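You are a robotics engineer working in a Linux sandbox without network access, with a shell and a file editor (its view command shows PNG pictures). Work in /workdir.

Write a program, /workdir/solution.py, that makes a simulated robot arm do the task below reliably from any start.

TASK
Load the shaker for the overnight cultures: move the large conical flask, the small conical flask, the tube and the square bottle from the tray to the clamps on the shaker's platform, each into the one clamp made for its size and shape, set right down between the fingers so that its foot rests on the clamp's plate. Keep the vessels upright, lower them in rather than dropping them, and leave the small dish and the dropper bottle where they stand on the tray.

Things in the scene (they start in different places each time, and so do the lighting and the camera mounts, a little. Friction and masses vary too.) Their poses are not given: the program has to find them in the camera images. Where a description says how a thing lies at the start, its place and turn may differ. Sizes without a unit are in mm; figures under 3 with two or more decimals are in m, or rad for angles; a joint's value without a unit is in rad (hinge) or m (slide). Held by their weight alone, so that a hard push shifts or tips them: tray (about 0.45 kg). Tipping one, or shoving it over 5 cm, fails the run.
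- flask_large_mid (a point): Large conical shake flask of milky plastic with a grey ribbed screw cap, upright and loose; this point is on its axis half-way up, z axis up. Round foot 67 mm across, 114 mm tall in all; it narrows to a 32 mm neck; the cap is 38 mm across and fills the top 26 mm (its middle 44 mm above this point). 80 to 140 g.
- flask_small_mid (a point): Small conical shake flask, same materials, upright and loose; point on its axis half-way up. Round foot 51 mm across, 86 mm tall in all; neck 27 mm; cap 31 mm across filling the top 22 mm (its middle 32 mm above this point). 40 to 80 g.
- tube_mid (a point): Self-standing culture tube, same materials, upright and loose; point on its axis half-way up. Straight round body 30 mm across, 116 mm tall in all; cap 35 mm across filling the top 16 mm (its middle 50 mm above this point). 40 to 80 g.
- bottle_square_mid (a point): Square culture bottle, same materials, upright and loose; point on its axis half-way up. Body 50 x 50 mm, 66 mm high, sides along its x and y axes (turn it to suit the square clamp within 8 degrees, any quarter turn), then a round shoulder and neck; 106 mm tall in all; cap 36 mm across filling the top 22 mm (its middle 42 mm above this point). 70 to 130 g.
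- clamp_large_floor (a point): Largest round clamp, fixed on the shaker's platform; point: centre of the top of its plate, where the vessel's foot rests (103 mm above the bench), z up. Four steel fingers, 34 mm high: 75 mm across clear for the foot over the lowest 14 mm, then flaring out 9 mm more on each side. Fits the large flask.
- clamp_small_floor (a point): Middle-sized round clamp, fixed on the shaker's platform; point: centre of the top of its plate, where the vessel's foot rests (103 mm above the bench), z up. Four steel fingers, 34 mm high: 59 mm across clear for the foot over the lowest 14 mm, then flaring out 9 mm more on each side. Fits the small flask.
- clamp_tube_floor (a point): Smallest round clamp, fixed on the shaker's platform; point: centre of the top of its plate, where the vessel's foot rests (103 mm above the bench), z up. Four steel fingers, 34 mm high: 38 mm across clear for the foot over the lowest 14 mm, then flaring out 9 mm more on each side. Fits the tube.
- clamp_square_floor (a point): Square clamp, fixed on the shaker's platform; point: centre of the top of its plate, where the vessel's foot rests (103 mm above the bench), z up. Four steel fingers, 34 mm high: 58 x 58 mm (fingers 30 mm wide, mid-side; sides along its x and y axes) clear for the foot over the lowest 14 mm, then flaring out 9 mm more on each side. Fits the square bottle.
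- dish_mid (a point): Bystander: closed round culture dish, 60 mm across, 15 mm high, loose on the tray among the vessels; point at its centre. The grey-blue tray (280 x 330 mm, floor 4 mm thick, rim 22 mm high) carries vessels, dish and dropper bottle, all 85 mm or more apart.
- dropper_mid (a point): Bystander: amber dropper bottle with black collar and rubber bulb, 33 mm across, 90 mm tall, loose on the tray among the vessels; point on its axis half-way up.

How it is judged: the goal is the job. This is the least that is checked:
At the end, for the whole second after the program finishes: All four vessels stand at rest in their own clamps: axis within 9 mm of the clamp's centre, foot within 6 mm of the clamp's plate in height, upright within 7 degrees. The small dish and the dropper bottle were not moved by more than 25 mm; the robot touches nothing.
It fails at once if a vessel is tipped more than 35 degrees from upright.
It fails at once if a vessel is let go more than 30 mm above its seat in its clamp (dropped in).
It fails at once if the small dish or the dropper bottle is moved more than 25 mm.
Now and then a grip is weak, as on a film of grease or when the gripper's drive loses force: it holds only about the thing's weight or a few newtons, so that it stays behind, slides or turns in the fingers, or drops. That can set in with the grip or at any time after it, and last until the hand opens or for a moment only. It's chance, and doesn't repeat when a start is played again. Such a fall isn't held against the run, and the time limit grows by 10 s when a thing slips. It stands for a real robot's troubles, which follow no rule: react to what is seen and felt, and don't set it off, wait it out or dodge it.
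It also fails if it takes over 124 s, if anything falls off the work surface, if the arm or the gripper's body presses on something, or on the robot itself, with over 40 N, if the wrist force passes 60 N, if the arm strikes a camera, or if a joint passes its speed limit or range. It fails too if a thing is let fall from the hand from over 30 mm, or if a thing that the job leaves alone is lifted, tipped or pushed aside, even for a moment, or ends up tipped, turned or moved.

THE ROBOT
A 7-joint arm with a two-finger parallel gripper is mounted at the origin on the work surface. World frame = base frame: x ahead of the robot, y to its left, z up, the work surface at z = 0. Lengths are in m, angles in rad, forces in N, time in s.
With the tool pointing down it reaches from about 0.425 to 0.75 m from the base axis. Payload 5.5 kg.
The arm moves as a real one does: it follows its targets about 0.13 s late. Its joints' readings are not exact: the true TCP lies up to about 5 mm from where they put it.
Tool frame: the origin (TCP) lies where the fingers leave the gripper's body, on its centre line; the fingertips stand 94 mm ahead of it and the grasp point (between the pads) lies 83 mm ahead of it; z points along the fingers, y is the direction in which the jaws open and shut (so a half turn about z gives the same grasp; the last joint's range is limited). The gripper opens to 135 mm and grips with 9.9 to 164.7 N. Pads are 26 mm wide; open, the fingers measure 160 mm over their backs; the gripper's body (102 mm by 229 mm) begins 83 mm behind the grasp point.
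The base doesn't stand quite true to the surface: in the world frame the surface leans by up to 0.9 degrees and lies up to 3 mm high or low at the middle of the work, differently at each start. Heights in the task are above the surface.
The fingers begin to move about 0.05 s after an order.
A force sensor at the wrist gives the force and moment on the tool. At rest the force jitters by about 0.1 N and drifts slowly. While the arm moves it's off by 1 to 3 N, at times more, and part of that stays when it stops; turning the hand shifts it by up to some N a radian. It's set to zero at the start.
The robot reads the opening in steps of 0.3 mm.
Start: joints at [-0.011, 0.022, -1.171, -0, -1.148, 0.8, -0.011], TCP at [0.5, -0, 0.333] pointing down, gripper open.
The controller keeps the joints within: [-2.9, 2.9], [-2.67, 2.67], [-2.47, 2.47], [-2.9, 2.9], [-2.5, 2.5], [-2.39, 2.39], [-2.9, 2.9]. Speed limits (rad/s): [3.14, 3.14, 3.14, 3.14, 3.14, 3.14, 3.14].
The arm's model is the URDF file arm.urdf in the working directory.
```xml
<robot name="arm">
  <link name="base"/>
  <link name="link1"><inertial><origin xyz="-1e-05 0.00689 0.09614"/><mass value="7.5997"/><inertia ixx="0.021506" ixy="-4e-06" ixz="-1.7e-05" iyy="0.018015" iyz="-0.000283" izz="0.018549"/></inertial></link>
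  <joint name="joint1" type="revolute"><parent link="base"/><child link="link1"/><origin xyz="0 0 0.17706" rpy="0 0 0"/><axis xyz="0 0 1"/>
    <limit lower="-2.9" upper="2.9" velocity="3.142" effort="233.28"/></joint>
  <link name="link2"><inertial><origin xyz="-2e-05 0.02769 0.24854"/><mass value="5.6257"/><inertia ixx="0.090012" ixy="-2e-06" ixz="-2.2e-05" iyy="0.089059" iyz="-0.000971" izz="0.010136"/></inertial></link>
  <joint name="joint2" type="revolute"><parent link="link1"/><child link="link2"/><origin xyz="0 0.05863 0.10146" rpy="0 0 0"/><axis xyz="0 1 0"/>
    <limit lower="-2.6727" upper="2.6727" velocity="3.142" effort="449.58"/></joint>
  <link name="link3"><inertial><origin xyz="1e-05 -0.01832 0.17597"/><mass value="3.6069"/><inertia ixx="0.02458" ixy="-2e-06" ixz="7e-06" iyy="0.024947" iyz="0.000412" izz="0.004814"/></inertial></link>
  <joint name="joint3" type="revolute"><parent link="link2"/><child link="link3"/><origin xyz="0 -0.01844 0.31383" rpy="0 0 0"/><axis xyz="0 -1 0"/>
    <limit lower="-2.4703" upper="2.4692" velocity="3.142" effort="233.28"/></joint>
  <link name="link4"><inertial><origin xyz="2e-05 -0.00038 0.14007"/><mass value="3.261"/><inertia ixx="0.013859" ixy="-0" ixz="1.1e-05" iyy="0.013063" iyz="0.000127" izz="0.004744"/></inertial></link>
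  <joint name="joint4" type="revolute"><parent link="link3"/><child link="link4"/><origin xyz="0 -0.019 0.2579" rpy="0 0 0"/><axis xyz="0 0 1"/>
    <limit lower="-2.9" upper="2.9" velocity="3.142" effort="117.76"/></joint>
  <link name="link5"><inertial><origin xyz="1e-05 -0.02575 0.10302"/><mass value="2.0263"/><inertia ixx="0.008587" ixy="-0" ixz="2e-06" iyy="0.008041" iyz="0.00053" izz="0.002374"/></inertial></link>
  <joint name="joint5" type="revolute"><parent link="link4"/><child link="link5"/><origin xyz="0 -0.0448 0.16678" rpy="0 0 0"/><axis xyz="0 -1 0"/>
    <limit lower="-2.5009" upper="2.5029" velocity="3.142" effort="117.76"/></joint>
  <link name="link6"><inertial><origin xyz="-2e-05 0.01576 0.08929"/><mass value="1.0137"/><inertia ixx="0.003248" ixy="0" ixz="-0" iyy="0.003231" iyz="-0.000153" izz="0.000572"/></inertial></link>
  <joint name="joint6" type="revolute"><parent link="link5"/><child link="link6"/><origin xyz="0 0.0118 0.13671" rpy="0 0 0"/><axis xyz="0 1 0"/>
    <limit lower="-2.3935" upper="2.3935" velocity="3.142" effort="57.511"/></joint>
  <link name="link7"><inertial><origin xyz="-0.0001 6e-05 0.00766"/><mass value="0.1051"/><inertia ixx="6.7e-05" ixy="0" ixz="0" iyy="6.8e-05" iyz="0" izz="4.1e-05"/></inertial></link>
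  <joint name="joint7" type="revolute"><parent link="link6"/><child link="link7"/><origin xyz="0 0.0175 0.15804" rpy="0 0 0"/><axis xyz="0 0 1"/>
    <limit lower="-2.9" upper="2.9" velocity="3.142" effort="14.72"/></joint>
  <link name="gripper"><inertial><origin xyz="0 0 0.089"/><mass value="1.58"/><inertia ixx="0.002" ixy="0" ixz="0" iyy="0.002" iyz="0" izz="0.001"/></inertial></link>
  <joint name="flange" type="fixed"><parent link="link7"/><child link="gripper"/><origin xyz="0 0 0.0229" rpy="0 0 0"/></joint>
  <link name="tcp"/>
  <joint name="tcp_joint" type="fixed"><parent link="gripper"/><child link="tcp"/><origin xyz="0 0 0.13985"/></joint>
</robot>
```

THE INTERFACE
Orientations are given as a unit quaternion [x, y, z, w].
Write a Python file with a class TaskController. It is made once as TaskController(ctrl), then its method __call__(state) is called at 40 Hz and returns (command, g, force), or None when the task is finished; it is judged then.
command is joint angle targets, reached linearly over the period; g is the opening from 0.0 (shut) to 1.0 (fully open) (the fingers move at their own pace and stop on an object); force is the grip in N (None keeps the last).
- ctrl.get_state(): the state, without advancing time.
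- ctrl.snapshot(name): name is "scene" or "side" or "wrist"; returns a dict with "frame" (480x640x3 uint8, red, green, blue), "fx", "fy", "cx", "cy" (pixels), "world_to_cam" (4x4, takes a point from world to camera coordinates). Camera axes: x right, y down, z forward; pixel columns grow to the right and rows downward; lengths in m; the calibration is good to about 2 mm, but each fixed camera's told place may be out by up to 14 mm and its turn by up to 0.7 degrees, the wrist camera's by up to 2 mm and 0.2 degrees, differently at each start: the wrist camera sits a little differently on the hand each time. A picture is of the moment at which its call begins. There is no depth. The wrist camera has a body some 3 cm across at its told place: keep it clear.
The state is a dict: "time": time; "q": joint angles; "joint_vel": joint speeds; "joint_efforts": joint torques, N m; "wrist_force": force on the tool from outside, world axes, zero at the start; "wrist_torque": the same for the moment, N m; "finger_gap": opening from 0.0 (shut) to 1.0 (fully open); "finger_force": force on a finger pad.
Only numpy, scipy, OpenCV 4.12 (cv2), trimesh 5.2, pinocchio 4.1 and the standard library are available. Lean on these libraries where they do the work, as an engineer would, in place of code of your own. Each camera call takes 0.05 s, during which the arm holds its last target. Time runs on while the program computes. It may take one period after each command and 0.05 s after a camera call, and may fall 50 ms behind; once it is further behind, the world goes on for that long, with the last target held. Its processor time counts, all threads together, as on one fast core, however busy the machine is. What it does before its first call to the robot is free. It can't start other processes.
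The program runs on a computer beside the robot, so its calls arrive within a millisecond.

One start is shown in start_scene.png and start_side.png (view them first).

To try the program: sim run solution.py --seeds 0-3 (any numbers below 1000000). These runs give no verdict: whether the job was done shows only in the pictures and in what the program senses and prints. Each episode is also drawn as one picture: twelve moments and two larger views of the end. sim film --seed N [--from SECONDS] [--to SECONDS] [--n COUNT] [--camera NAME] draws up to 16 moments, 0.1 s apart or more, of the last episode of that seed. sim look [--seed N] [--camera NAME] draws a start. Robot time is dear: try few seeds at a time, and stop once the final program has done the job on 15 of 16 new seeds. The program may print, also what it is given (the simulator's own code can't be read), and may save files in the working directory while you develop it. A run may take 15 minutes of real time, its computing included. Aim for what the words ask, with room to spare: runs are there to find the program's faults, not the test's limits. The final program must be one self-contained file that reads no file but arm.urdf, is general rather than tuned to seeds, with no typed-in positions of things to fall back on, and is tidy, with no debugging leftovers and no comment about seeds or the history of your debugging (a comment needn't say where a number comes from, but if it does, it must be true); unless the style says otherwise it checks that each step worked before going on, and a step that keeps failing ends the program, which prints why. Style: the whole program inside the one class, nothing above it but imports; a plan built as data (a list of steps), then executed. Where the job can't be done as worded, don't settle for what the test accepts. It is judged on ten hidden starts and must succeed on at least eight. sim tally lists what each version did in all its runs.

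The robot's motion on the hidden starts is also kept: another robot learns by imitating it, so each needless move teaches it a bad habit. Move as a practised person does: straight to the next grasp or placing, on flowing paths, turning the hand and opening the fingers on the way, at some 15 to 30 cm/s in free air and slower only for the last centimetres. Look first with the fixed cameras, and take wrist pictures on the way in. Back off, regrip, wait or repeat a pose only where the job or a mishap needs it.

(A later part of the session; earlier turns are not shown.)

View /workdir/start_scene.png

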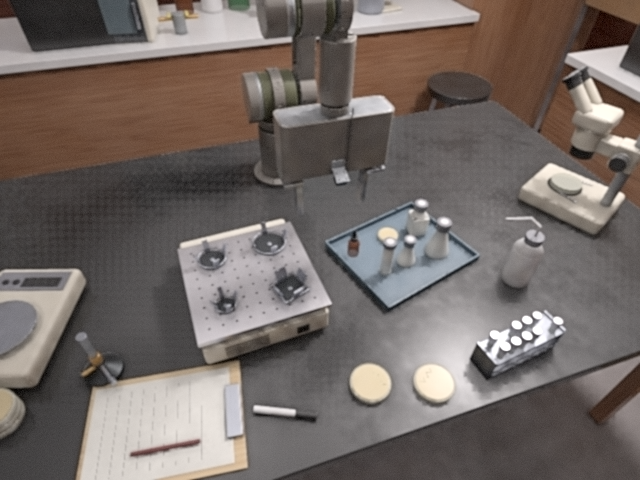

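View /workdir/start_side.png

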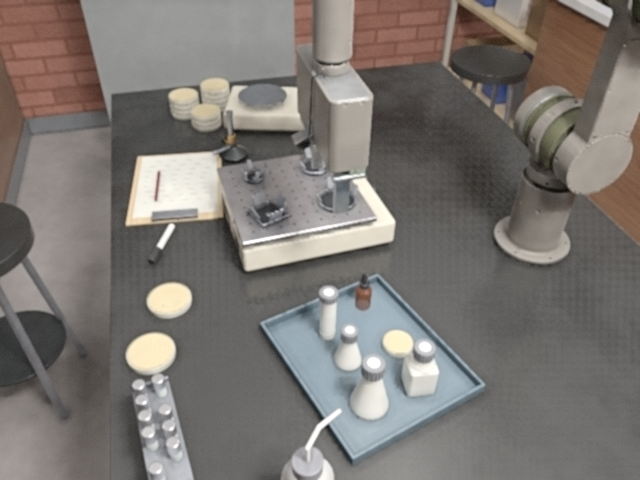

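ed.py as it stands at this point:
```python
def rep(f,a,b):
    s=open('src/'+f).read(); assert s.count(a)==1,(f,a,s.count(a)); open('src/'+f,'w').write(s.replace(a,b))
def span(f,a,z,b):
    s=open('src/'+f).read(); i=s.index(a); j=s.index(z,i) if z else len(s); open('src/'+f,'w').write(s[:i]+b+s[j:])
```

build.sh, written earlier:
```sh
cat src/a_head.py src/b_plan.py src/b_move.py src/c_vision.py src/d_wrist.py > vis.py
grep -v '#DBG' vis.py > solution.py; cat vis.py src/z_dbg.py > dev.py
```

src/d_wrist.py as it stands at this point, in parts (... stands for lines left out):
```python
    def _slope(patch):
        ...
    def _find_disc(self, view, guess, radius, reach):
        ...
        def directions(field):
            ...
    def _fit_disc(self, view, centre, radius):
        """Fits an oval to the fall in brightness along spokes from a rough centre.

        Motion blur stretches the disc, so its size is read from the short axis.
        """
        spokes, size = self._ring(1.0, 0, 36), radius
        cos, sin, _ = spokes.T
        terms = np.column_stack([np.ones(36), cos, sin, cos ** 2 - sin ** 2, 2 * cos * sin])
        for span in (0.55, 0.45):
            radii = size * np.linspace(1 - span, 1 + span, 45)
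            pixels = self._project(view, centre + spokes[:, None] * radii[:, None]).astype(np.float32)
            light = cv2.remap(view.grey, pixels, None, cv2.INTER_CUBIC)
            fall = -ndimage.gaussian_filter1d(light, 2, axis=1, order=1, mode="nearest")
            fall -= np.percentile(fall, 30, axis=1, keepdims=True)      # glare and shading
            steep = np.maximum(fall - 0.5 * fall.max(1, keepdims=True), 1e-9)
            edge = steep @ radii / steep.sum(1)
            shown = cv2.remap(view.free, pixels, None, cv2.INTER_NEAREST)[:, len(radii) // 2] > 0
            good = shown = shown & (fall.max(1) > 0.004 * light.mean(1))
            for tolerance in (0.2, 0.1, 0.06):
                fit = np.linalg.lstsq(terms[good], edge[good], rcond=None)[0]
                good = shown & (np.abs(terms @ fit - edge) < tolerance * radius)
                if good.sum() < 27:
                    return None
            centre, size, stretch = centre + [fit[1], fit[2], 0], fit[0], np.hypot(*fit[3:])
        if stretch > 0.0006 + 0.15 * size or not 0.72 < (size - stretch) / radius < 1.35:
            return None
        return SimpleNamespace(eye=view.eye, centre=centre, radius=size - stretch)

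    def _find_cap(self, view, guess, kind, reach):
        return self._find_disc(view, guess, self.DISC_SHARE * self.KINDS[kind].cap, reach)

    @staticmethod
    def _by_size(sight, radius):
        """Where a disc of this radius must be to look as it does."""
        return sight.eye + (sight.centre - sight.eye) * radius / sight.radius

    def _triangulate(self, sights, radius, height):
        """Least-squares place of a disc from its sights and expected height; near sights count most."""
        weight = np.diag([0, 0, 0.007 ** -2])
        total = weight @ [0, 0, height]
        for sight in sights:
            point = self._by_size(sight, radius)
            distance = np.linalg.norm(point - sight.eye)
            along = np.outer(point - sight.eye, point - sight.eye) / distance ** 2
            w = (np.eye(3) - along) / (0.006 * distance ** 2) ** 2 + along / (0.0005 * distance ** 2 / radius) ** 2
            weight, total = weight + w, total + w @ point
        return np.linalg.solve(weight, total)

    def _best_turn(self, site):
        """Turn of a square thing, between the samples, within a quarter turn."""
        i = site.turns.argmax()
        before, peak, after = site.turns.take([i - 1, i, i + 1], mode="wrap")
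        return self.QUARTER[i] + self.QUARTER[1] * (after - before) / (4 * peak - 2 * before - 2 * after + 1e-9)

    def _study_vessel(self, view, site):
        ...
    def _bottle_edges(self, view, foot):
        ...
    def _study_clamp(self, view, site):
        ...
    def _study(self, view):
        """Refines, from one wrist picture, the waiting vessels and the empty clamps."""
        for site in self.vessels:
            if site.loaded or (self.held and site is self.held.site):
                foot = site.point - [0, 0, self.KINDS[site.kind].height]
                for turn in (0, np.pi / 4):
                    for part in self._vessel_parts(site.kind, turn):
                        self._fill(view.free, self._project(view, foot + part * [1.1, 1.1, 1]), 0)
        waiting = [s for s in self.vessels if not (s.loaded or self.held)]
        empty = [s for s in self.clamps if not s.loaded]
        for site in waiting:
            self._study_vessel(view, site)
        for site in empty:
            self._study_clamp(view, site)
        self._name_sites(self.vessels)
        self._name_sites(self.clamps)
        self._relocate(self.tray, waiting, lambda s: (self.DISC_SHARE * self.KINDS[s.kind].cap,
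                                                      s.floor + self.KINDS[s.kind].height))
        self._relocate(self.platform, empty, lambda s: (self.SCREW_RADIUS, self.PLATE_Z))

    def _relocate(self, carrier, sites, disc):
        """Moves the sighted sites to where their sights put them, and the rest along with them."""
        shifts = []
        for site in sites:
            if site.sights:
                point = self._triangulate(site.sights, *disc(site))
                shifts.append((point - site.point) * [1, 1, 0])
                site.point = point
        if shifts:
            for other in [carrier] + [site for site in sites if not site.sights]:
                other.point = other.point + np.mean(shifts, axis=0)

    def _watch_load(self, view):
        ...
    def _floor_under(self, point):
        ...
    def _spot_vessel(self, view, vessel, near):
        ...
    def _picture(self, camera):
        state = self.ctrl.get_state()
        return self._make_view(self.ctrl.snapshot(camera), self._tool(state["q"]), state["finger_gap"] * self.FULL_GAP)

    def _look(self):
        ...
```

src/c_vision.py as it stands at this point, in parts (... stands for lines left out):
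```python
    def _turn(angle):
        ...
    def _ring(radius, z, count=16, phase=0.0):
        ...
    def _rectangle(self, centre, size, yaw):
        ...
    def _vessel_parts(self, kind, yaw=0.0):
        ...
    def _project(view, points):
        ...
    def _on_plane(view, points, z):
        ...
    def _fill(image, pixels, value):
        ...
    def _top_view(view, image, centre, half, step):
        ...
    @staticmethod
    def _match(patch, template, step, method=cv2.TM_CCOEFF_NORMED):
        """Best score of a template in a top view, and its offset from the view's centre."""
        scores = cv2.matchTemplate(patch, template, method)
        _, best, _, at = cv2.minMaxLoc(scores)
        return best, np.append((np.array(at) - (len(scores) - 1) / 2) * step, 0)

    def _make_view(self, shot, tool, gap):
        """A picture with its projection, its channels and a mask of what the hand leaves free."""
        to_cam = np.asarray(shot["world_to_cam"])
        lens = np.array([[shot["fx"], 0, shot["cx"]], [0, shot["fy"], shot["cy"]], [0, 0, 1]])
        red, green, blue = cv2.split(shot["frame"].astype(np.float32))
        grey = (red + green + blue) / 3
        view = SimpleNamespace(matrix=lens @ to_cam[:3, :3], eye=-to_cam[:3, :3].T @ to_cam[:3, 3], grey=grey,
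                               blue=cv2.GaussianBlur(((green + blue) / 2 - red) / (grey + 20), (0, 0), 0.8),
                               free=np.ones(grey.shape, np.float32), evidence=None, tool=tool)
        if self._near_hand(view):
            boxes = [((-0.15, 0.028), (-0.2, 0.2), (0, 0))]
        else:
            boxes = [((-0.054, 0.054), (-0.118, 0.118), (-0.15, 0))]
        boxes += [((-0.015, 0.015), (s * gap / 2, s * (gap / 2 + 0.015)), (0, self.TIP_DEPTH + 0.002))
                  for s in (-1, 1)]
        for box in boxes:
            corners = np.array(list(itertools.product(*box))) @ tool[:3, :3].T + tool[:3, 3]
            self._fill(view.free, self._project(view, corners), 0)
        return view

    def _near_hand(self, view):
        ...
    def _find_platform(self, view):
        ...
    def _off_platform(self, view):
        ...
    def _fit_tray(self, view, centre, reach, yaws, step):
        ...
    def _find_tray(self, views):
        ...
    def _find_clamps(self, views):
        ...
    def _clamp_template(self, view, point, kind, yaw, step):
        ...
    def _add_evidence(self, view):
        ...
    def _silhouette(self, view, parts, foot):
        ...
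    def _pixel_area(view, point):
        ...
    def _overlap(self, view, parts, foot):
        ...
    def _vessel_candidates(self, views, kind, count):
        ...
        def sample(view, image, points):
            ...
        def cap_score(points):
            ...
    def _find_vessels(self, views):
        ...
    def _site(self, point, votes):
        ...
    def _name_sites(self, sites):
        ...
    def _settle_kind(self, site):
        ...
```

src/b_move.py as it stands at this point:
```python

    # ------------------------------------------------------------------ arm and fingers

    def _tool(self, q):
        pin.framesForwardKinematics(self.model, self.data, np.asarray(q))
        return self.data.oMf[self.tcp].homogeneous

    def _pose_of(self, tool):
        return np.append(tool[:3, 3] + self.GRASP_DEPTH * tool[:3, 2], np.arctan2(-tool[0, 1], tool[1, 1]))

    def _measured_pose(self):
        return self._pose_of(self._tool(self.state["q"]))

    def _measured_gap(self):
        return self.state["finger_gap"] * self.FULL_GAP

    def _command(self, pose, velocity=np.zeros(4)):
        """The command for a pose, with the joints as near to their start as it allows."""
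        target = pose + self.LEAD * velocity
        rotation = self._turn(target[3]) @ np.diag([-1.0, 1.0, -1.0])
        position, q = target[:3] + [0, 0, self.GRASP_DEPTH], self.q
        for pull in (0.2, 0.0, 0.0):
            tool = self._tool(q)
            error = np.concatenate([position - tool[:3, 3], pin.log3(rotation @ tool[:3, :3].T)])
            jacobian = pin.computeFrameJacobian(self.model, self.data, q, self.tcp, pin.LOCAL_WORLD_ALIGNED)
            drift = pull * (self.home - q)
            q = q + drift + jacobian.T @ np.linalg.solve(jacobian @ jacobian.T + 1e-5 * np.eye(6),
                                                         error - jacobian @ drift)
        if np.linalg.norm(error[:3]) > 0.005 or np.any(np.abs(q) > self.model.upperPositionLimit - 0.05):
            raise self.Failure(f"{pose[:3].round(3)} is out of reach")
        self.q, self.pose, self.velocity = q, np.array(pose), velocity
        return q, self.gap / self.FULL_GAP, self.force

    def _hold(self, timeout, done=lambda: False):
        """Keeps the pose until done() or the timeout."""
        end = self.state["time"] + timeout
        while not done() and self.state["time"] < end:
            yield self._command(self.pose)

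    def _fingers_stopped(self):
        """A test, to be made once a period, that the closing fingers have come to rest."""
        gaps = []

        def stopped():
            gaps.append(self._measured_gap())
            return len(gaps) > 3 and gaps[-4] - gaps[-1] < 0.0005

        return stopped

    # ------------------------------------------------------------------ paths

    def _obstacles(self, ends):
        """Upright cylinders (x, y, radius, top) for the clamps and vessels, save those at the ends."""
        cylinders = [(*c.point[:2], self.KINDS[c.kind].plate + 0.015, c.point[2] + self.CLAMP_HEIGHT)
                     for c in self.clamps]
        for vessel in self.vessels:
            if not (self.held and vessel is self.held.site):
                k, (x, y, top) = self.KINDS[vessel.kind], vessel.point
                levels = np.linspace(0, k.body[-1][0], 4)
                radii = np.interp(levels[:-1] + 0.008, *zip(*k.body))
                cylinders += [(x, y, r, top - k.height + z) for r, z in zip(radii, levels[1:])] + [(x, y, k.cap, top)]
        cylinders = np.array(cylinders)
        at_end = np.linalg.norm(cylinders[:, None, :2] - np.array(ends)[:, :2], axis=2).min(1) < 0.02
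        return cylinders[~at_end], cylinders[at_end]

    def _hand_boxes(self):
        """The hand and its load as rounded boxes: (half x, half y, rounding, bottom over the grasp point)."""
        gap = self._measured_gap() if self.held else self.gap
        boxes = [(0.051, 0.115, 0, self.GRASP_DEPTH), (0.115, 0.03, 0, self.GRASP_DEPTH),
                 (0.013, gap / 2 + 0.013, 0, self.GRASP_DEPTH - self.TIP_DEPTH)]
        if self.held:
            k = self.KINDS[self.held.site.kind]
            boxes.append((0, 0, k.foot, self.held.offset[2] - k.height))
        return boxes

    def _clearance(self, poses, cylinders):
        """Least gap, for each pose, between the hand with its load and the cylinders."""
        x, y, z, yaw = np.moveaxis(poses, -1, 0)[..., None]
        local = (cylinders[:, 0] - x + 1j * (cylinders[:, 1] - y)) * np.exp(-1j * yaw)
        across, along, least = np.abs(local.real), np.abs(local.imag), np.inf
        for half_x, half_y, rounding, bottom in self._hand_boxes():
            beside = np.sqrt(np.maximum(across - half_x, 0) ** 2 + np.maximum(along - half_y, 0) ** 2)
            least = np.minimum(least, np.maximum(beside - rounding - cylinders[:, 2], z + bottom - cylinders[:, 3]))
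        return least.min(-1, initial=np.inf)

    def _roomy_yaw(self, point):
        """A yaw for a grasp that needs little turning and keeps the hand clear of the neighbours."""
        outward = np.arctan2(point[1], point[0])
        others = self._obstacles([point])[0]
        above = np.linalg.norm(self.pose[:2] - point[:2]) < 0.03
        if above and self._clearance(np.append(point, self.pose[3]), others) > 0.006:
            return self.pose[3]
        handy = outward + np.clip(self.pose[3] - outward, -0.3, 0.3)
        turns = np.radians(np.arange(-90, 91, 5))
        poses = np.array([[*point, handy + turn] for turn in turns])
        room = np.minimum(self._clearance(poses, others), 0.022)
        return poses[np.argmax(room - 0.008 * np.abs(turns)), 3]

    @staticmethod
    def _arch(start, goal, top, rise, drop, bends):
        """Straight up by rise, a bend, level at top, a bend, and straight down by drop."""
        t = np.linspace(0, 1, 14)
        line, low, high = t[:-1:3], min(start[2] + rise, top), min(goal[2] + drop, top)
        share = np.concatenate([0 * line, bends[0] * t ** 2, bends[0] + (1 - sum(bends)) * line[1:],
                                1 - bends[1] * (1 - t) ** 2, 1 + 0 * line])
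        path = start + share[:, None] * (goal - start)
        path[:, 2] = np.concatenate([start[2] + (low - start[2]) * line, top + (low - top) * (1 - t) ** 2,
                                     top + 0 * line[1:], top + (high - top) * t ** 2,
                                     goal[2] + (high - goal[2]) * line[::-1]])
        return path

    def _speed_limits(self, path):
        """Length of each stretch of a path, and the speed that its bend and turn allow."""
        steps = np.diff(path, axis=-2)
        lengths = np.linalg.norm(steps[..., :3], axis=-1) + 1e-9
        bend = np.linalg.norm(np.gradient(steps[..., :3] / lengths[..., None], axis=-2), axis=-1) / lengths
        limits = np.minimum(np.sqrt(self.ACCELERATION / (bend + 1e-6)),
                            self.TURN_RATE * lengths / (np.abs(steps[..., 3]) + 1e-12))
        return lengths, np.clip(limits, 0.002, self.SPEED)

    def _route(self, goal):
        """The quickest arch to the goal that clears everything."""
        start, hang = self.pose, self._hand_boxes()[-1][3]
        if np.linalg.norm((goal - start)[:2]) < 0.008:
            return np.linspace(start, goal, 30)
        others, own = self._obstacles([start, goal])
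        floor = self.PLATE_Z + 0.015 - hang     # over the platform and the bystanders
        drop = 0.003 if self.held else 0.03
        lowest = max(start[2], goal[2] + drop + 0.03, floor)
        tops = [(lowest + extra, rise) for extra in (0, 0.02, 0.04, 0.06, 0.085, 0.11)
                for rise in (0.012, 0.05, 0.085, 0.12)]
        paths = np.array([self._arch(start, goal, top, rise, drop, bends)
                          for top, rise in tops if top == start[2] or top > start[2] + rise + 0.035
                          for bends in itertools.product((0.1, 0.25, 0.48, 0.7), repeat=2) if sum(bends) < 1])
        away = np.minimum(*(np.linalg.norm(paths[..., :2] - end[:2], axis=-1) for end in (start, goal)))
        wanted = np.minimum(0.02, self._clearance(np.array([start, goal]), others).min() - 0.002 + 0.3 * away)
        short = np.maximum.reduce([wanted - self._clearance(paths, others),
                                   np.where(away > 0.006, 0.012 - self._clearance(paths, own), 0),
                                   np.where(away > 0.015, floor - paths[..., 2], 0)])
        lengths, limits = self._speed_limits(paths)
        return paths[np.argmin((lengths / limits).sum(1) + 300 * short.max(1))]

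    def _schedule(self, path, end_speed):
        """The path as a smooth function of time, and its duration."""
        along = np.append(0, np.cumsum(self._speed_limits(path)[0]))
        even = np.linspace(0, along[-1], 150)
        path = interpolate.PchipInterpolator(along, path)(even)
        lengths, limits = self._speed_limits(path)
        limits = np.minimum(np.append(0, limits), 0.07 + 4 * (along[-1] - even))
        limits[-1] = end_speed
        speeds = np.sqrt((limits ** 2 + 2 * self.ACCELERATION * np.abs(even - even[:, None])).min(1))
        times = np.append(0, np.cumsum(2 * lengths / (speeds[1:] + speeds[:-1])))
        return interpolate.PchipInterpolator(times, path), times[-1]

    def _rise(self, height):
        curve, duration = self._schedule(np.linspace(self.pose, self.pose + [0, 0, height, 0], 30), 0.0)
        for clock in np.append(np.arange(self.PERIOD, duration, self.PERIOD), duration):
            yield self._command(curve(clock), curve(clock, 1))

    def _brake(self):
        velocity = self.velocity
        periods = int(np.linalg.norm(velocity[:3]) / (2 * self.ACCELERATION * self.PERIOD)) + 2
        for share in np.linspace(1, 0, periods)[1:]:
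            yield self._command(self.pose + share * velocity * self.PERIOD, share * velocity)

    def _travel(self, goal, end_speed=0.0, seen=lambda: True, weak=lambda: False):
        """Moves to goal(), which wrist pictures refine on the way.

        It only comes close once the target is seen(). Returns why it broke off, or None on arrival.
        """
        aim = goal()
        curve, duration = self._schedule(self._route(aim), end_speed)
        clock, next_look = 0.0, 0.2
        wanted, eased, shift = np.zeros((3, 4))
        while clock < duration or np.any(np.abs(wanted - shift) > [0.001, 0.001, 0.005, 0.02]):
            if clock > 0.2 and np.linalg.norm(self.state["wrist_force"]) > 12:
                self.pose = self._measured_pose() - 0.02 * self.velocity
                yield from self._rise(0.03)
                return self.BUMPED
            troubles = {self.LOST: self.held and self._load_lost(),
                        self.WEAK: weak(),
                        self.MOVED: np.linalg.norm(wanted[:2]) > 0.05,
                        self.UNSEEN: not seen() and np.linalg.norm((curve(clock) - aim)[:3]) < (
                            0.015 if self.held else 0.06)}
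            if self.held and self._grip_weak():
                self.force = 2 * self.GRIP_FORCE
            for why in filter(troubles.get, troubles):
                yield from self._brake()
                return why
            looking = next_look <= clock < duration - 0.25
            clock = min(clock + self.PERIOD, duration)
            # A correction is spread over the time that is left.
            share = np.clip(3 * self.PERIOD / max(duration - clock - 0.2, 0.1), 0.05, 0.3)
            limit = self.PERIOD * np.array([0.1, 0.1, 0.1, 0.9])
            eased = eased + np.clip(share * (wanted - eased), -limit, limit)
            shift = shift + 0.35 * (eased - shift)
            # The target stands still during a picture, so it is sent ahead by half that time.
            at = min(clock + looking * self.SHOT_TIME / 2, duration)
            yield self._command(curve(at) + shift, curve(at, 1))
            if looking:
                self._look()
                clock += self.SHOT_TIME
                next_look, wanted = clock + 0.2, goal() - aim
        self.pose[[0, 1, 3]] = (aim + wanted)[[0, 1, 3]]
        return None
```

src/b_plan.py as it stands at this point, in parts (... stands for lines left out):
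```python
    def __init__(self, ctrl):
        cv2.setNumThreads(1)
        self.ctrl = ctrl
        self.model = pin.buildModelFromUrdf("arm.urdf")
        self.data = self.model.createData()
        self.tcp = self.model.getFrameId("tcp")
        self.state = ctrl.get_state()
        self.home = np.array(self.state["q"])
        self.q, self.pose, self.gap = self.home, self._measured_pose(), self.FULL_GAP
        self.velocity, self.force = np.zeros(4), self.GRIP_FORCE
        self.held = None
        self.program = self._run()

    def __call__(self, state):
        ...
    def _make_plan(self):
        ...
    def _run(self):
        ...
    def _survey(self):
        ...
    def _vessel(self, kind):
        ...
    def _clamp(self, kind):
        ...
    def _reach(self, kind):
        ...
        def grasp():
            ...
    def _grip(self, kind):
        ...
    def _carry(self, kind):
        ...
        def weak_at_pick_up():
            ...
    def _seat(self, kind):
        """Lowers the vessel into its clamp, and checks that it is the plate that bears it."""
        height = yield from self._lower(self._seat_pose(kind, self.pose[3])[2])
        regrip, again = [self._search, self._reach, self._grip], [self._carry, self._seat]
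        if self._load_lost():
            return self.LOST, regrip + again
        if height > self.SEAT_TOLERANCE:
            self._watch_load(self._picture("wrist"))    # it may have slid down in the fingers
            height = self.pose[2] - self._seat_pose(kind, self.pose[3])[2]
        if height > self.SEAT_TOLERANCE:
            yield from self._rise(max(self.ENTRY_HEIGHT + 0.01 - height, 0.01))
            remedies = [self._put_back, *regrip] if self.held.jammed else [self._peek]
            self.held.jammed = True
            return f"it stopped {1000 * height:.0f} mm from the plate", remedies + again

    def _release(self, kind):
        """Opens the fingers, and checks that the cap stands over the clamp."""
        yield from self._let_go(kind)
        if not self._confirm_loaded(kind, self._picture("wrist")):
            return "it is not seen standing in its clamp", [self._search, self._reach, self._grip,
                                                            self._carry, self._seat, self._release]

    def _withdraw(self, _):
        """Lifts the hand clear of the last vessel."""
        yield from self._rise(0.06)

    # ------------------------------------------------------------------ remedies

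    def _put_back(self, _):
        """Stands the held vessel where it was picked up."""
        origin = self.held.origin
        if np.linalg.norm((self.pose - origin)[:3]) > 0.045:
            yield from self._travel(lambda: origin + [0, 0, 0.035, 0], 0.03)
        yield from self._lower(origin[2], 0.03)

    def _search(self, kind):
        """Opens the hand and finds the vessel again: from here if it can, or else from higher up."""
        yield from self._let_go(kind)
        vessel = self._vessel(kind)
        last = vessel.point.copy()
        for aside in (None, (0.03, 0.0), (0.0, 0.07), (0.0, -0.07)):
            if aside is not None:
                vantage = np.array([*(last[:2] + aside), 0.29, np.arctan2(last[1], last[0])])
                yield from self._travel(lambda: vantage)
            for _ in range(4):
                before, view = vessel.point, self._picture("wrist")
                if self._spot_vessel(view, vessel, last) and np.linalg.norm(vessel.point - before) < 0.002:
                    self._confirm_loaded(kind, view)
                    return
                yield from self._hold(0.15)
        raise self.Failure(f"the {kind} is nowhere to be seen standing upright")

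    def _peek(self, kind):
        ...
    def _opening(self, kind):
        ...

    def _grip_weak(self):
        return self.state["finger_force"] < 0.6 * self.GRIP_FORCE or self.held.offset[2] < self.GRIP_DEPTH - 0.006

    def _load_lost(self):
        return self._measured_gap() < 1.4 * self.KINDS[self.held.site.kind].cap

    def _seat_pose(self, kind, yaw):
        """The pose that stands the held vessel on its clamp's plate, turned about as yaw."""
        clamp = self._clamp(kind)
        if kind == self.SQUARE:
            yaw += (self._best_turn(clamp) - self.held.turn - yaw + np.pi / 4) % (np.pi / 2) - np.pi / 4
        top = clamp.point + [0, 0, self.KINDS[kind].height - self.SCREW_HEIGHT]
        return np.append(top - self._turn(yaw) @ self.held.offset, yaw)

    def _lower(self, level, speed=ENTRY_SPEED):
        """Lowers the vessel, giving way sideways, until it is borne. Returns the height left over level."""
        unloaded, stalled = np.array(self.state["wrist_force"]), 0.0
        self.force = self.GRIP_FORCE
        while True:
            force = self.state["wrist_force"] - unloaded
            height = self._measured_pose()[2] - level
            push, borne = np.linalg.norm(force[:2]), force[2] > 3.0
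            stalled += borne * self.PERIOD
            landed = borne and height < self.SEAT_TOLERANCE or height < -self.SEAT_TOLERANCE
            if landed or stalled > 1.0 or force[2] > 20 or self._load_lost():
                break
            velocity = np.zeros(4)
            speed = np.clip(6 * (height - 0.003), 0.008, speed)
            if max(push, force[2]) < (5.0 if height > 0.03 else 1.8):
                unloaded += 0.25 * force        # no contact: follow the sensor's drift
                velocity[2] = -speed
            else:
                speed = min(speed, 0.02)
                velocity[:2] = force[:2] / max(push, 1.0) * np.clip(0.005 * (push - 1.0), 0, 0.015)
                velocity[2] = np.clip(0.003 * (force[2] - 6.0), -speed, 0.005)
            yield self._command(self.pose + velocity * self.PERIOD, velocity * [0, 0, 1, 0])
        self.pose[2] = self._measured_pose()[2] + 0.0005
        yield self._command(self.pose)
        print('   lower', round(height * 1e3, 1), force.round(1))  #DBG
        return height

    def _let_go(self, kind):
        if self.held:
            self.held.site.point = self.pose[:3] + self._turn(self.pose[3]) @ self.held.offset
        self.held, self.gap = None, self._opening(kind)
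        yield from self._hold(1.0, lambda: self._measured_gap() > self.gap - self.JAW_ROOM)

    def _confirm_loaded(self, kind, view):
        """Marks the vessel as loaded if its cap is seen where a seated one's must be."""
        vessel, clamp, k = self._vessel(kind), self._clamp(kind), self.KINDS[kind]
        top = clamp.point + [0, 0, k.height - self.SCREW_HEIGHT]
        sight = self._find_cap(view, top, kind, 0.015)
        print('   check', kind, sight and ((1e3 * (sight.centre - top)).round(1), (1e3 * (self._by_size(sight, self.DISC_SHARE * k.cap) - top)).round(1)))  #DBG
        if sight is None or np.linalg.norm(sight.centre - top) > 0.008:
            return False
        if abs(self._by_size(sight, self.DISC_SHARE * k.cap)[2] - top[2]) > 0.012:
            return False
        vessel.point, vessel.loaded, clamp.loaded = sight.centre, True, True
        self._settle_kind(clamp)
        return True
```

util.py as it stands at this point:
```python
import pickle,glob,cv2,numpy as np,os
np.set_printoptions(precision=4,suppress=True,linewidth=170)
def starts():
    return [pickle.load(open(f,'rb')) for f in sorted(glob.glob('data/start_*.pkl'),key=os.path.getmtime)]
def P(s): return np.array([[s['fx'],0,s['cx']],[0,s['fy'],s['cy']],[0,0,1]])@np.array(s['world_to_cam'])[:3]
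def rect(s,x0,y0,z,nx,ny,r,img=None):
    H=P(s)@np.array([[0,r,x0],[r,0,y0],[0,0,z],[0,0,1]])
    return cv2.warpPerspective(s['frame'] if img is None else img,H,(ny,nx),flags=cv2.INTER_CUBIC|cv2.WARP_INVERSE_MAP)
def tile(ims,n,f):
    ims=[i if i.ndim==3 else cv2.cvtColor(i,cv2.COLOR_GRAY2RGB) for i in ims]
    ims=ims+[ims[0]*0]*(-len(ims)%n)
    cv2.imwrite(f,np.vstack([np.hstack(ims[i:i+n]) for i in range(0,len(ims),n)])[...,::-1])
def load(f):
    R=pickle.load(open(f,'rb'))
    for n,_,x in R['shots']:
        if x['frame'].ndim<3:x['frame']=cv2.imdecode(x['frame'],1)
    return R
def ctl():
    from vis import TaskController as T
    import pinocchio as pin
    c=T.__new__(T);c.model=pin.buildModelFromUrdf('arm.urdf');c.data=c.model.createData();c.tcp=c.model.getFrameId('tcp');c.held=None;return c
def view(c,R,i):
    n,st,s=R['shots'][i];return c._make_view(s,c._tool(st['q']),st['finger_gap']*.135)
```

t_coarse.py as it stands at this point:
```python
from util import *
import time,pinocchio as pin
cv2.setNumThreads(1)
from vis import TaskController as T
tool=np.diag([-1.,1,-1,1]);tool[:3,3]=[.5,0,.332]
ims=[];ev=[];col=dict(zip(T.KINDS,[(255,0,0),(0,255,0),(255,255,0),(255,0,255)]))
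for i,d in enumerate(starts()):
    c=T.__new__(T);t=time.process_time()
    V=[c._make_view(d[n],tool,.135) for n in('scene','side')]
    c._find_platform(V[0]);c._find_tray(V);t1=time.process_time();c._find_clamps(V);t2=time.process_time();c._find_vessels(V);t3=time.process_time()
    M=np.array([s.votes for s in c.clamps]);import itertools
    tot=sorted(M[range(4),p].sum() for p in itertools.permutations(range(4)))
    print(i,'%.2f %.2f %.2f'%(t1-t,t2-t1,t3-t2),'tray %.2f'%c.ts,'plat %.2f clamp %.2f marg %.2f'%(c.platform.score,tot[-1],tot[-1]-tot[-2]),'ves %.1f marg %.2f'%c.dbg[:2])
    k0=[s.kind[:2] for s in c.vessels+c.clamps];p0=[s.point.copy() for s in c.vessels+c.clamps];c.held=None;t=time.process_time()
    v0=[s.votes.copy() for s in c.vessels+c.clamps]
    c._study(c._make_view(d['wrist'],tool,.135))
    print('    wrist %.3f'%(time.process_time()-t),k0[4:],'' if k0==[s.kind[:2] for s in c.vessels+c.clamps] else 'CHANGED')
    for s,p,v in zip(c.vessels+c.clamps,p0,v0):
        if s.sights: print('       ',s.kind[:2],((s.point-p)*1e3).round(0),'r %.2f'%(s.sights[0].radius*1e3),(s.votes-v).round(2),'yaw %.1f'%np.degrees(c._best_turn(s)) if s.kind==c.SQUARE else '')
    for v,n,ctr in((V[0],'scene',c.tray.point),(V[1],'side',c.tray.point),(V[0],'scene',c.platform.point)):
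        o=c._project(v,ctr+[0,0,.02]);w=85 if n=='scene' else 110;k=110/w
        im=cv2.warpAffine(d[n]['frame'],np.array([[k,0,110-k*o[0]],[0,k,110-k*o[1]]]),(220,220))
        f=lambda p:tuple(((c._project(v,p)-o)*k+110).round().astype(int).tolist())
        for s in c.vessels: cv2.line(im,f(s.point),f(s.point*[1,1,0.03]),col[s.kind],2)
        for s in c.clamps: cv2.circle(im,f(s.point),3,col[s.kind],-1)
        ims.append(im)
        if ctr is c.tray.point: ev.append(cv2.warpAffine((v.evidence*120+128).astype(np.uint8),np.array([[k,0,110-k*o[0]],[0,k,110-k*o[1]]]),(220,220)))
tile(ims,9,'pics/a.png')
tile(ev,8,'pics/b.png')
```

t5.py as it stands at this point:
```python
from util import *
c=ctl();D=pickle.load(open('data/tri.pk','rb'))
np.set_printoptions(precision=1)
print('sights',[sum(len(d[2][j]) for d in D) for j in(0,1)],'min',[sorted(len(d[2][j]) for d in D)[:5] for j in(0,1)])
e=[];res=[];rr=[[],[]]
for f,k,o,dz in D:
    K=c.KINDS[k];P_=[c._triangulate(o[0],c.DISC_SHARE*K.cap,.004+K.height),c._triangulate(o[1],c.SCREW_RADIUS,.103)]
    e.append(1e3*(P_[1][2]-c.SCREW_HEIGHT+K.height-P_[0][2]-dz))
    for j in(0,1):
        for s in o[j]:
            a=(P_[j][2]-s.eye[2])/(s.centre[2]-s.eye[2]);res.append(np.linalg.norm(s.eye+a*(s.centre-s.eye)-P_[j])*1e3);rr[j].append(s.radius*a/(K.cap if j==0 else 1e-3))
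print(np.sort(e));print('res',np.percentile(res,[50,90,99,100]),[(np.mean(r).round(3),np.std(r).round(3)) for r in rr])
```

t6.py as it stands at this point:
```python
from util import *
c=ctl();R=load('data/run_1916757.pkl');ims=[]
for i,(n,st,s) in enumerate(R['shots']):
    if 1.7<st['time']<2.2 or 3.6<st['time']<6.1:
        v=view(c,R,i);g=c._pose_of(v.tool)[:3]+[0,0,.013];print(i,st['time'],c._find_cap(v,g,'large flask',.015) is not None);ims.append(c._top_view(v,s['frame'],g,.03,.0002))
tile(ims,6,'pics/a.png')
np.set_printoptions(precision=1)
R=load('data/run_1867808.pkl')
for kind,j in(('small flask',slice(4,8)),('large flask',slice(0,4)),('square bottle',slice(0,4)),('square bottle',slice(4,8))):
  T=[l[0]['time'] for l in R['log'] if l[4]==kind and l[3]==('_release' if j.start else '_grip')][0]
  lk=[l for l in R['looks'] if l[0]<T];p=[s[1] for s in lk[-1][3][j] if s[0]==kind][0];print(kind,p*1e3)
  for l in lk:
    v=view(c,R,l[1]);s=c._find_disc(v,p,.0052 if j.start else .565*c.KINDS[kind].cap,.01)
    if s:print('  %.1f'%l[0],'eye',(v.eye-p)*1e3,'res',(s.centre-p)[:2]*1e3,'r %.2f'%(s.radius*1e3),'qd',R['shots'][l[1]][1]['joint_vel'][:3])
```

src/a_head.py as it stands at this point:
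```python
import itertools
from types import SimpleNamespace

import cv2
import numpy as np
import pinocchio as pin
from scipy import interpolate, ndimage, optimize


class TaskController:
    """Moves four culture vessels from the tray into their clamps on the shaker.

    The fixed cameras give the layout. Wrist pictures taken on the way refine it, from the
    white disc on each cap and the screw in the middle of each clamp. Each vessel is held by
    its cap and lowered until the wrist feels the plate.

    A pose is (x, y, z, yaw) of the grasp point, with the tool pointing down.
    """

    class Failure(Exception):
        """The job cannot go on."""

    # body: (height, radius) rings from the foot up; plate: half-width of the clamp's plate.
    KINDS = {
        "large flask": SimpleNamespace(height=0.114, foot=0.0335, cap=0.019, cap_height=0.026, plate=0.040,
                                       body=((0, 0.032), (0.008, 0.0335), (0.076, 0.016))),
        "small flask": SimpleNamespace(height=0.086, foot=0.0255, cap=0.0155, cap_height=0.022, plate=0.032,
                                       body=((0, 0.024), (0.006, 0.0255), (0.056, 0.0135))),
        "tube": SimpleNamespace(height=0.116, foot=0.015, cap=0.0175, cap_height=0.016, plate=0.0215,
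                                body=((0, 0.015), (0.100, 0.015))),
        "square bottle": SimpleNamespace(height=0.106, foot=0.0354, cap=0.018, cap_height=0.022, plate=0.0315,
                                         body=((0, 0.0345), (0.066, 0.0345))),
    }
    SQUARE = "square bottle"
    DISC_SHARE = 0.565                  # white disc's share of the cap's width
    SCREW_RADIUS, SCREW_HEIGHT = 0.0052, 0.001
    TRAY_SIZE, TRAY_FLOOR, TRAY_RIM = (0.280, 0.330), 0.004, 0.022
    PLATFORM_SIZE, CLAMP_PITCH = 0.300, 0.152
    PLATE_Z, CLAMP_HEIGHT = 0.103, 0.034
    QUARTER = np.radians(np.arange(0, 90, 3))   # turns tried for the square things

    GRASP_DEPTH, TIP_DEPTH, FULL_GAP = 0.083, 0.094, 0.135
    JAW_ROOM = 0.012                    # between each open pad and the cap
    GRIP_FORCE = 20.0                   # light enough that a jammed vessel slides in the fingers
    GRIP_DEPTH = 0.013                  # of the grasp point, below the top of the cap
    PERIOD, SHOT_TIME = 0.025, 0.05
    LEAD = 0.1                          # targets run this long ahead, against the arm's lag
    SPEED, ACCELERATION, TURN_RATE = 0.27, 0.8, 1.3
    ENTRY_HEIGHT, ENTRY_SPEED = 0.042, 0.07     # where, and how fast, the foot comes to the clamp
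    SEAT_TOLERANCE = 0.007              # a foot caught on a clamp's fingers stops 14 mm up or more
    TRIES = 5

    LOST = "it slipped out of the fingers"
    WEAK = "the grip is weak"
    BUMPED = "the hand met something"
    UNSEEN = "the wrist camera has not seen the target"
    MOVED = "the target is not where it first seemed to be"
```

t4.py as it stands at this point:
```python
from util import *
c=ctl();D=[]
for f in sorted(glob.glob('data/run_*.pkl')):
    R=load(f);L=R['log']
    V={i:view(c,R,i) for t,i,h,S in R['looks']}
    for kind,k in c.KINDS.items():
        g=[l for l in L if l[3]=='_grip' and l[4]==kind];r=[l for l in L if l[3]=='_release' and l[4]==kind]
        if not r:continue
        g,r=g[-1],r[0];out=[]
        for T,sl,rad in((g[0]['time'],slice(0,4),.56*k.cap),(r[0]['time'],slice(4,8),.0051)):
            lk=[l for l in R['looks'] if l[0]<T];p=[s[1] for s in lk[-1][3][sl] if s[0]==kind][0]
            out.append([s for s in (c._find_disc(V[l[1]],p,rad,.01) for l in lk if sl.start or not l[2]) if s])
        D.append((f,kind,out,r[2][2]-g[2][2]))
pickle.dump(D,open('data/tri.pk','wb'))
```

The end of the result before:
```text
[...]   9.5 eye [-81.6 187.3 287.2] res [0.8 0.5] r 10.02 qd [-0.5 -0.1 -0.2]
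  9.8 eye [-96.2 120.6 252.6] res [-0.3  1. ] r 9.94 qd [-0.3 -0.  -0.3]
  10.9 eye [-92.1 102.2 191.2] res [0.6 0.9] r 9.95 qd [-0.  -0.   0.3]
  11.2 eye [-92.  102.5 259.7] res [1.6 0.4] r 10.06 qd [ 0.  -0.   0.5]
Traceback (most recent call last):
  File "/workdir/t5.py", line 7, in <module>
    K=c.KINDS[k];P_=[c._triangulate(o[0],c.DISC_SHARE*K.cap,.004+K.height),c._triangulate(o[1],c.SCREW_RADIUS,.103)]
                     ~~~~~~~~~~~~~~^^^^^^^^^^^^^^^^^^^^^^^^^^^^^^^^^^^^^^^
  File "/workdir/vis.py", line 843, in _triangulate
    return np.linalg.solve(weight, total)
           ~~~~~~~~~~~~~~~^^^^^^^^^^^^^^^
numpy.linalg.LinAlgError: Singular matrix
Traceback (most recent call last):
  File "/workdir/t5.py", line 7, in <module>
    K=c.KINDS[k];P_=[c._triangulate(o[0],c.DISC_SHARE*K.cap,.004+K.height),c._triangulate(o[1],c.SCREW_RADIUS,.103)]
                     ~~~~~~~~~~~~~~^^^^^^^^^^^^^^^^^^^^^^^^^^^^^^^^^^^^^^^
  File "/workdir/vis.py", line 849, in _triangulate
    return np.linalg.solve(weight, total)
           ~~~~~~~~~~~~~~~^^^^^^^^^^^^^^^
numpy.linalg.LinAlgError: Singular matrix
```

```bash
cd /workdir; python3 - <<'E'
from ed import *
span('d_wrist.py',"    def _triangulate","    def _best_turn",'''    def _equations(self, sights, radius, height):
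        """Normal equations for a disc's place and the pictures' lag; near sights count most."""
        points = np.array([self._by_size(sight, radius) for sight in sights])
        rays = points - [sight.eye for sight in sights]
        squares = (rays ** 2).sum(1)[:, None, None]
        along = rays[:, :, None] * rays[:, None] / squares
        weights = (np.eye(3) - along) / (0.006 * squares) ** 2 + along / (0.0005 * squares / radius) ** 2
        models = np.array([np.column_stack([np.eye(3), sight.drift]) for sight in sights])
        weighted, prior = models.transpose(0, 2, 1) @ weights, np.array([0, 0, 0.007 ** -2, 0])
        return (weighted @ models).sum(0) + np.diag(prior), np.einsum("nij,nj->i", weighted, points) + prior * height

    def _triangulate(self, sights, radius, height):
        """Least-squares place of a disc from its sights and its expected height."""
        a, b = self._equations(sights, radius, height)
        return np.linalg.solve(a[:3, :3], b[:3] - a[:3, 3] * self.blur_lag)

    def _estimate_blur_lag(self):
        """A blurred picture shows things a moment late, the more so in dim light. Fits that time."""
        weight = 0.003 ** -2
        total = weight * self.BLUR_LAG
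        for site in self.vessels + self.clamps:
            if site.sights:
                a, b = self._equations(site.sights, *self._disc(site))
                coupling = np.linalg.solve(a[:3, :3], a[:3, 3])
                weight += a[3, 3] - coupling @ a[:3, 3]
                total += b[3] - coupling @ b[:3]
        self.blur_lag = np.clip(total / weight, 0, 0.025)

    def _disc(self, site):
        """Radius and expected height of the disc that marks a site."""
        if any(site is clamp for clamp in self.clamps):
            return self.SCREW_RADIUS, self.PLATE_Z
        return self.DISC_SHARE * self.KINDS[site.kind].cap, site.floor + self.KINDS[site.kind].height

''')
span('d_wrist.py',"        self._relocate(self.tray",'        """Moves the sighted','''        self._estimate_blur_lag()
        self._relocate(self.tray, waiting)
        self._relocate(self.platform, empty)

    def _relocate(self, carrier, sites):
''')
rep('d_wrist.py',"*disc(site)","*self._disc(site)")
rep('d_wrist.py',"        return SimpleNamespace(eye=view.eye, centre=centre, radius=size - stretch)","""        drift = view.twist[:3] + np.cross(view.twist[3:], centre - view.tool[:3, 3])
        return SimpleNamespace(eye=view.eye, centre=centre, radius=size - stretch, drift=drift)""")
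rep('d_wrist.py','self._tool(state["q"]), state["finger_gap"] * self.FULL_GAP)','state)')
rep('c_vision.py',"(self, shot, tool, gap)","(self, shot, state)")
rep('c_vision.py','        to_cam = np','        tool, gap = self._tool(state["q"]), state["finger_gap"] * self.FULL_GAP\n        to_cam = np')
rep('c_vision.py',"evidence=None, tool=tool)",'evidence=None,\n                               tool=tool, twist=self._jacobian(state["q"]) @ state["joint_vel"])')
rep('b_move.py',"pin.computeFrameJacobian(self.model, self.data, q, self.tcp, pin.LOCAL_WORLD_ALIGNED)","self._jacobian(q)")
rep('b_move.py',"    def _pose_of","""    def _jacobian(self, q):
        return pin.computeFrameJacobian(self.model, self.data, np.asarray(q), self.tcp, pin.LOCAL_WORLD_ALIGNED)

    def _pose_of""")
rep('a_head.py',"    LEAD =","    BLUR_LAG = 0.005                    # first guess of how late a moving camera sees things\n    LEAD =")
rep('b_plan.py',"        self.held = None\n        self.program","        self.held, self.blur_lag = None, self.BLUR_LAG\n        self.program")
s=open('util.py').read().replace("c._tool(st['q']),st['finger_gap']*.135)","st)").replace("c.held=None;","c.held=None;c.blur_lag=.005;");open('util.py','w').write(s)
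s=open('t_coarse.py').read().replace("tool,.135)","d['state'])").replace("T.__new__(T)","ctl()");open('t_coarse.py','w').write(s)
s=open('t5.py').read().replace("for f,k,o,dz in D:\n","""from types import SimpleNamespace as N
lag={}
for f,k,o,dz in D:
    if not o[0]:continue
    c.vessels,c.clamps=[[N(kind=d[1],sights=d[2][j],floor=.004) for d in D if d[0]==f] for j in(0,1)];c._estimate_blur_lag();lag[f]=c.blur_lag*1e3
""")+"print(np.array(list(lag.values())))\n";open('t5.py','w').write(s)
E
sh build.sh; python3 t4.py; python3 t5.py;  sed -i 's/^                if good.sum() < 27:/                print(centre,shown.sum(),good.sum(),(edge*1e4).astype(int))\n&/' vis.py;  python3 -c "
from util import *
R=load('data/run_1916757.pkl');c=ctl();ims=[]
for i in 13,14:v=view(c,R,i);g=c._pose_of(v.tool)[:3]+[0,0,.013];print(g,c._find_cap(v,g,'large flask',.015))"; sh build.sh
```

```text
sights [508, 943] min [[0, 2, 4, 4, 4], [2, 2, 3, 3, 3]]
[-4.1 -3.2 -2.7 -2.6 -2.5 -2.2 -2.1 -2.1 -1.6 -1.4 -1.3 -1.2 -1.2 -1.2 -1.2 -1.1 -1.1 -1.  -1.  -1.  -1.  -0.9 -0.9 -0.8 -0.8 -0.7 -0.7 -0.7 -0.6 -0.5 -0.4 -0.4 -0.4
 -0.4 -0.3 -0.2 -0.2 -0.2 -0.2 -0.1 -0.   0.1  0.2  0.2  0.3  0.5  0.5  0.5  0.7  0.9  0.9  0.9  1.   1.3  1.4  2.1  4.5  6.1  8.3]
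res [0.9 1.9 3.2 4.5] [(np.float64(0.561), np.float64(0.006)), (np.float64(5.007), np.float64(0.155))]
[0.4 0.1 9.8 0.1 0.  3.7 0.  0.  4.3 0.1 3.9 0.  0.  1.1 0. ]
[ 0.4766 -0.2342  0.2829] 36 31 [164 105 164 162 158 148 134 120 106  92  78  67  57  82 132 128 119 116 118 114 113 114 138 122 127 135 130 115 130  84  99 114 127 142 154 161]
[ 0.4766 -0.2342  0.2829] 36 23 [164 105 164 162 158 148 134 120 106  92  78  67  57  82 132 128 119 116 118 114 113 114 138 122 127 135 130 115 130  84  99 114 127 142 154 161]
[ 0.4748 -0.2306  0.2829] 33 21 [ 78  83 161 146 125 103  81  63  73 129 124 114 109 106  96  97  97  94  95  97 107 110 115 125 138 149 100 113 118 120 140 158 165  94  86  58]
[ 0.4837 -0.2342  0.2829] 36 26 [ 98  98 101 103 107 110 113 115 116 116 117 118 116 116 114 111 110 107 105 102  99  96  94  99 125 133 158 161  88  87  88  87 161 161 152 162]
[ 0.4837 -0.2324  0.2829] None
[ 0.4717 -0.2849  0.2166] 36 35 [ 98 118 103 119 131 100 118 102 103 103 104 105 110 107 107 108 107 106 105 106 105 104 104 103 102 101 117 125 123 104 120 100  99 105  94 112]
[ 0.4717 -0.2849  0.2166] 36 30 [ 98 118 103 119 131 100 118 102 103 103 104 105 110 107 107 108 107 106 105 106 105 104 104 103 102 101 117 125 123 104 120 100  99 105  94 112]
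[ 0.4717 -0.2849  0.2166] 36 24 [ 98 118 103 119 131 100 118 102 103 103 104 105 110 107 107 108 107 106 105 106 105 104 104 103 102 101 117 125 123 104 120 100  99 105  94 112]
[ 0.4592 -0.2938  0.2166] 27 16 [158 114  99 100  96 128 129 112 132 101  78 155 120  90  68  56  61 134 107 119 113 110 112 113 100 102 105 101 116 122 153  87 110 148 114  69]
[ 0.4627 -0.2795  0.2166] 33 23 [164 150 130 100  70 157 147 129 123 111 129 136 124 129  83  89  85  91  91  94 102 118 122 136 157  82  80 106 134 158 137 129 122 112 130 110]
[ 0.4717 -0.2849  0.2166] None
```

```bash
cd /workdir; python3 - <<'E'
from ed import *
rep('a_head.py',"DISC_SHARE = 0.565","DISC_SHARE = 0.56 ");rep('a_head.py',"0.0052, 0.001","0.005, 0.001");rep('a_head.py',"BLUR_LAG = 0.005","BLUR_LAG = 0.003")
rep('d_wrist.py',"self._ring(1.0, 0, 36), radius","self._ring(1.0, 0, 72), radius");rep('d_wrist.py',"np.ones(36)","np.ones_like(cos)");rep('d_wrist.py',"good.sum() < 27","good.mean() < 0.75")
rep('d_wrist.py','ndimage.gaussian_filter1d(light, 2, axis=1, order=1, mode="nearest")','ndimage.gaussian_filter(light, (1, 2), order=(0, 1), mode=("wrap", "nearest"))')
rep('d_wrist.py',"            edge = steep @","            steep *= np.abs(radii - radii[fall.argmax(1), None]) < 0.002\n            edge = steep @")
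rep('d_wrist.py',"for span in (0.55, 0.45)","for span in (0.5, 0.4)")
span('b_plan.py','''        """Opens the fingers, and checks''',"    def _withdraw",'''        """Opens the fingers and checks the cap's place. If glare hides the cap, the felt seat has to do."""
        yield from self._let_go(kind)
        sight = self._find_cap(self._picture("wrist"), self._seated_top(kind), kind, 0.03)
        if sight and not self._looks_seated(kind, sight):
            return "it does not stand right in its clamp", [self._search, self._reach, self._grip,
                                                            self._carry, self._seat, self._release]
        self._mark_loaded(kind)

''')
span('b_plan.py',"    def _confirm_loaded","",'''    def _looks_seated(self, kind, sight):
        """Whether the cap is seen where a seated vessel's must be, and about as large."""
        top = self._seated_top(kind)
        height = self._by_size(sight, self.DISC_SHARE * self.KINDS[kind].cap)[2]
        print('   check', kind, (1e3 * (self._on_plane(sight, sight.centre, top[2]) - top)).round(1)[:2], round(1e3 * (height - top[2]), 1), 'lag', round(self.blur_lag, 4))  #DBG
        return np.linalg.norm(self._on_plane(sight, sight.centre, top[2]) - top) < 0.008 and abs(height - top[2]) < 0.012

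    def _mark_loaded(self, kind):
        vessel, clamp = self._vessel(kind), self._clamp(kind)
        vessel.point, vessel.loaded, clamp.loaded = self._seated_top(kind), True, True
        self._settle_kind(clamp)
''')
rep('b_plan.py',"                    self._confirm_loaded(kind, view)\n","                    if self._looks_seated(kind, vessel.sights[0]):\n                        self._mark_loaded(kind)\n")
rep('b_plan.py',"""        top = clamp.point + [0, 0, self.KINDS[kind].height - self.SCREW_HEIGHT]
        return np.append(top -""","        return np.append(self._seated_top(kind) -")
rep('b_plan.py',"    def _seat_pose","""    def _seated_top(self, kind):
        return self._clamp(kind).point + [0, 0, self.KINDS[kind].height - self.SCREW_HEIGHT]

    def _seat_pose""")
span('b_plan.py',"    def _lower","            else:\n                speed = min",'''    def _lower(self, level, speed, overshoot):
        """Lowers the vessel, giving way sideways, until it is borne. Returns the height left over level.

        A weak grip lets a landed vessel slide up unfelt, so the hand goes no more than overshoot past level.
        """
        unloaded, stalled = np.array(self.state["wrist_force"]), 0.0
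        self.force = self.GRIP_FORCE
        while True:
            force = self.state["wrist_force"] - unloaded
            height = self._measured_pose()[2] - level
            push, creeping = np.linalg.norm(force[:2]), height < 0.002
            borne = force[2] > (1.2 if creeping else 3.0)
            stalled += borne * self.PERIOD
            landed = (borne and height < self.SEAT_TOLERANCE) or height < -overshoot
            if landed or stalled > 1.0 or force[2] > 20 or self._load_lost():
                break
            velocity = np.zeros(4)
            speed = np.clip(6 * (height - 0.003), 0.008, speed)
            if max(push, force[2]) < (5.0 if height > 0.03 else 1.8):
                unloaded += (0.02 if creeping else 0.25) * force    # no contact: follow the sensor's drift
                velocity[2] = -speed
''')
rep('b_plan.py',"self._lower(origin[2], 0.03)","self._lower(origin[2], 0.04, 0.001)")
rep('b_plan.py',"[0, 0, 0.035, 0], 0.03)","[0, 0, 0.035, 0], 0.04)")
rep('b_plan.py',"self._lower(self._seat_pose(kind, self.pose[3])[2])","self._lower(self._seat_pose(kind, self.pose[3])[2], self.ENTRY_SPEED, 0.008)")
rep('b_move.py',"        if np.linalg.norm((goal - start)[:2]) < 0.008:","        if np.linalg.norm((goal - start)[:2]) < 0.008:")
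rep('b_move.py',"""        lowest = max(start[2], goal[2] + drop + 0.03, floor)
""","""        open_air = goal[2] + hang > self.OPEN_AIR
        lowest = max(start[2], goal[2] + (0 if open_air else drop + 0.03), floor)
""")
rep('a_head.py',"    SEAT_TOL","    OPEN_AIR = 0.23                     # above every vessel, even a loaded one\n    SEAT_TOL")
E
sh build.sh; python3 t4.py; python3 t5.py; python3 t6.py | head -7;  OMP_NUM_THREADS=1 python3 t_coarse.py > o.txt && { grep -c ' r ' o.txt; grep -c CHANGED o.txt; }
cat > t7.py <<'E'
from util import *
c=ctl();rng=np.random.default_rng(0);hit=[0,0];bad=[0,0]
for f in sorted(glob.glob('data/run_*.pkl')):
  R=load(f);S=R['looks'][-1][3]
  for t,i,h,S0 in R['looks'][:22]:
    v=view(c,R,i)
    if t>[l[0]['time'] for l in R['log'] if l[3]=='_seat'][0]:break
    for j,s in enumerate(S0[:4]+S[4:]):
      if j<4 and (h or not s[2]):continue
      for k in range(2):
        r=c._find_disc(v,s[1]+[*rng.uniform(-.02,.02,2),0],.005 if j>3 else .56*c.KINDS[s[0]].cap,.033)
        if r: d=np.linalg.norm(r.centre-s[1]);hit[j>3]+=d<.01;bad[j>3]+=d>=.01; (d>=.01) and print(f,i,j,s[0],d,r.radius)
print(hit,bad)
E
python3 t7.py
```

```text
sights [509, 962] min [[0, 2, 4, 4, 4], [2, 2, 3, 3, 3]]
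[-2.7 -2.7 -2.2 -2.  -2.  -1.9 -1.7 -1.6 -1.4 -1.3 -1.3 -1.1 -0.9 -0.9 -0.8 -0.8 -0.8 -0.7 -0.7 -0.7 -0.7 -0.6 -0.6 -0.5 -0.5 -0.4 -0.4 -0.3 -0.3 -0.3 -0.3 -0.2 -0.2
 -0.2 -0.2 -0.1  0.2  0.2  0.2  0.2  0.3  0.3  0.7  0.9  0.9  1.   1.   1.1  1.1  1.1  1.2  1.4  1.4  1.5  1.5  2.2  4.5  8.5  8.7]
res [0.9 1.8 2.9 4.2] [(np.float64(0.561), np.float64(0.006)), (np.float64(5.003), np.float64(0.154))]
[0.2 0.  9.3 0.  0.  3.5 0.  0.  4.  0.  3.7 0.  0.  0.8 0. ]
6 1.95 True
12 3.7 True
13 4.0 True
14 5.675 True
15 5.725 True
16 5.825 True
17 6.0 True
100
0
[np.int64(427), np.int64(528)] [np.int64(0), np.int64(0)]
```

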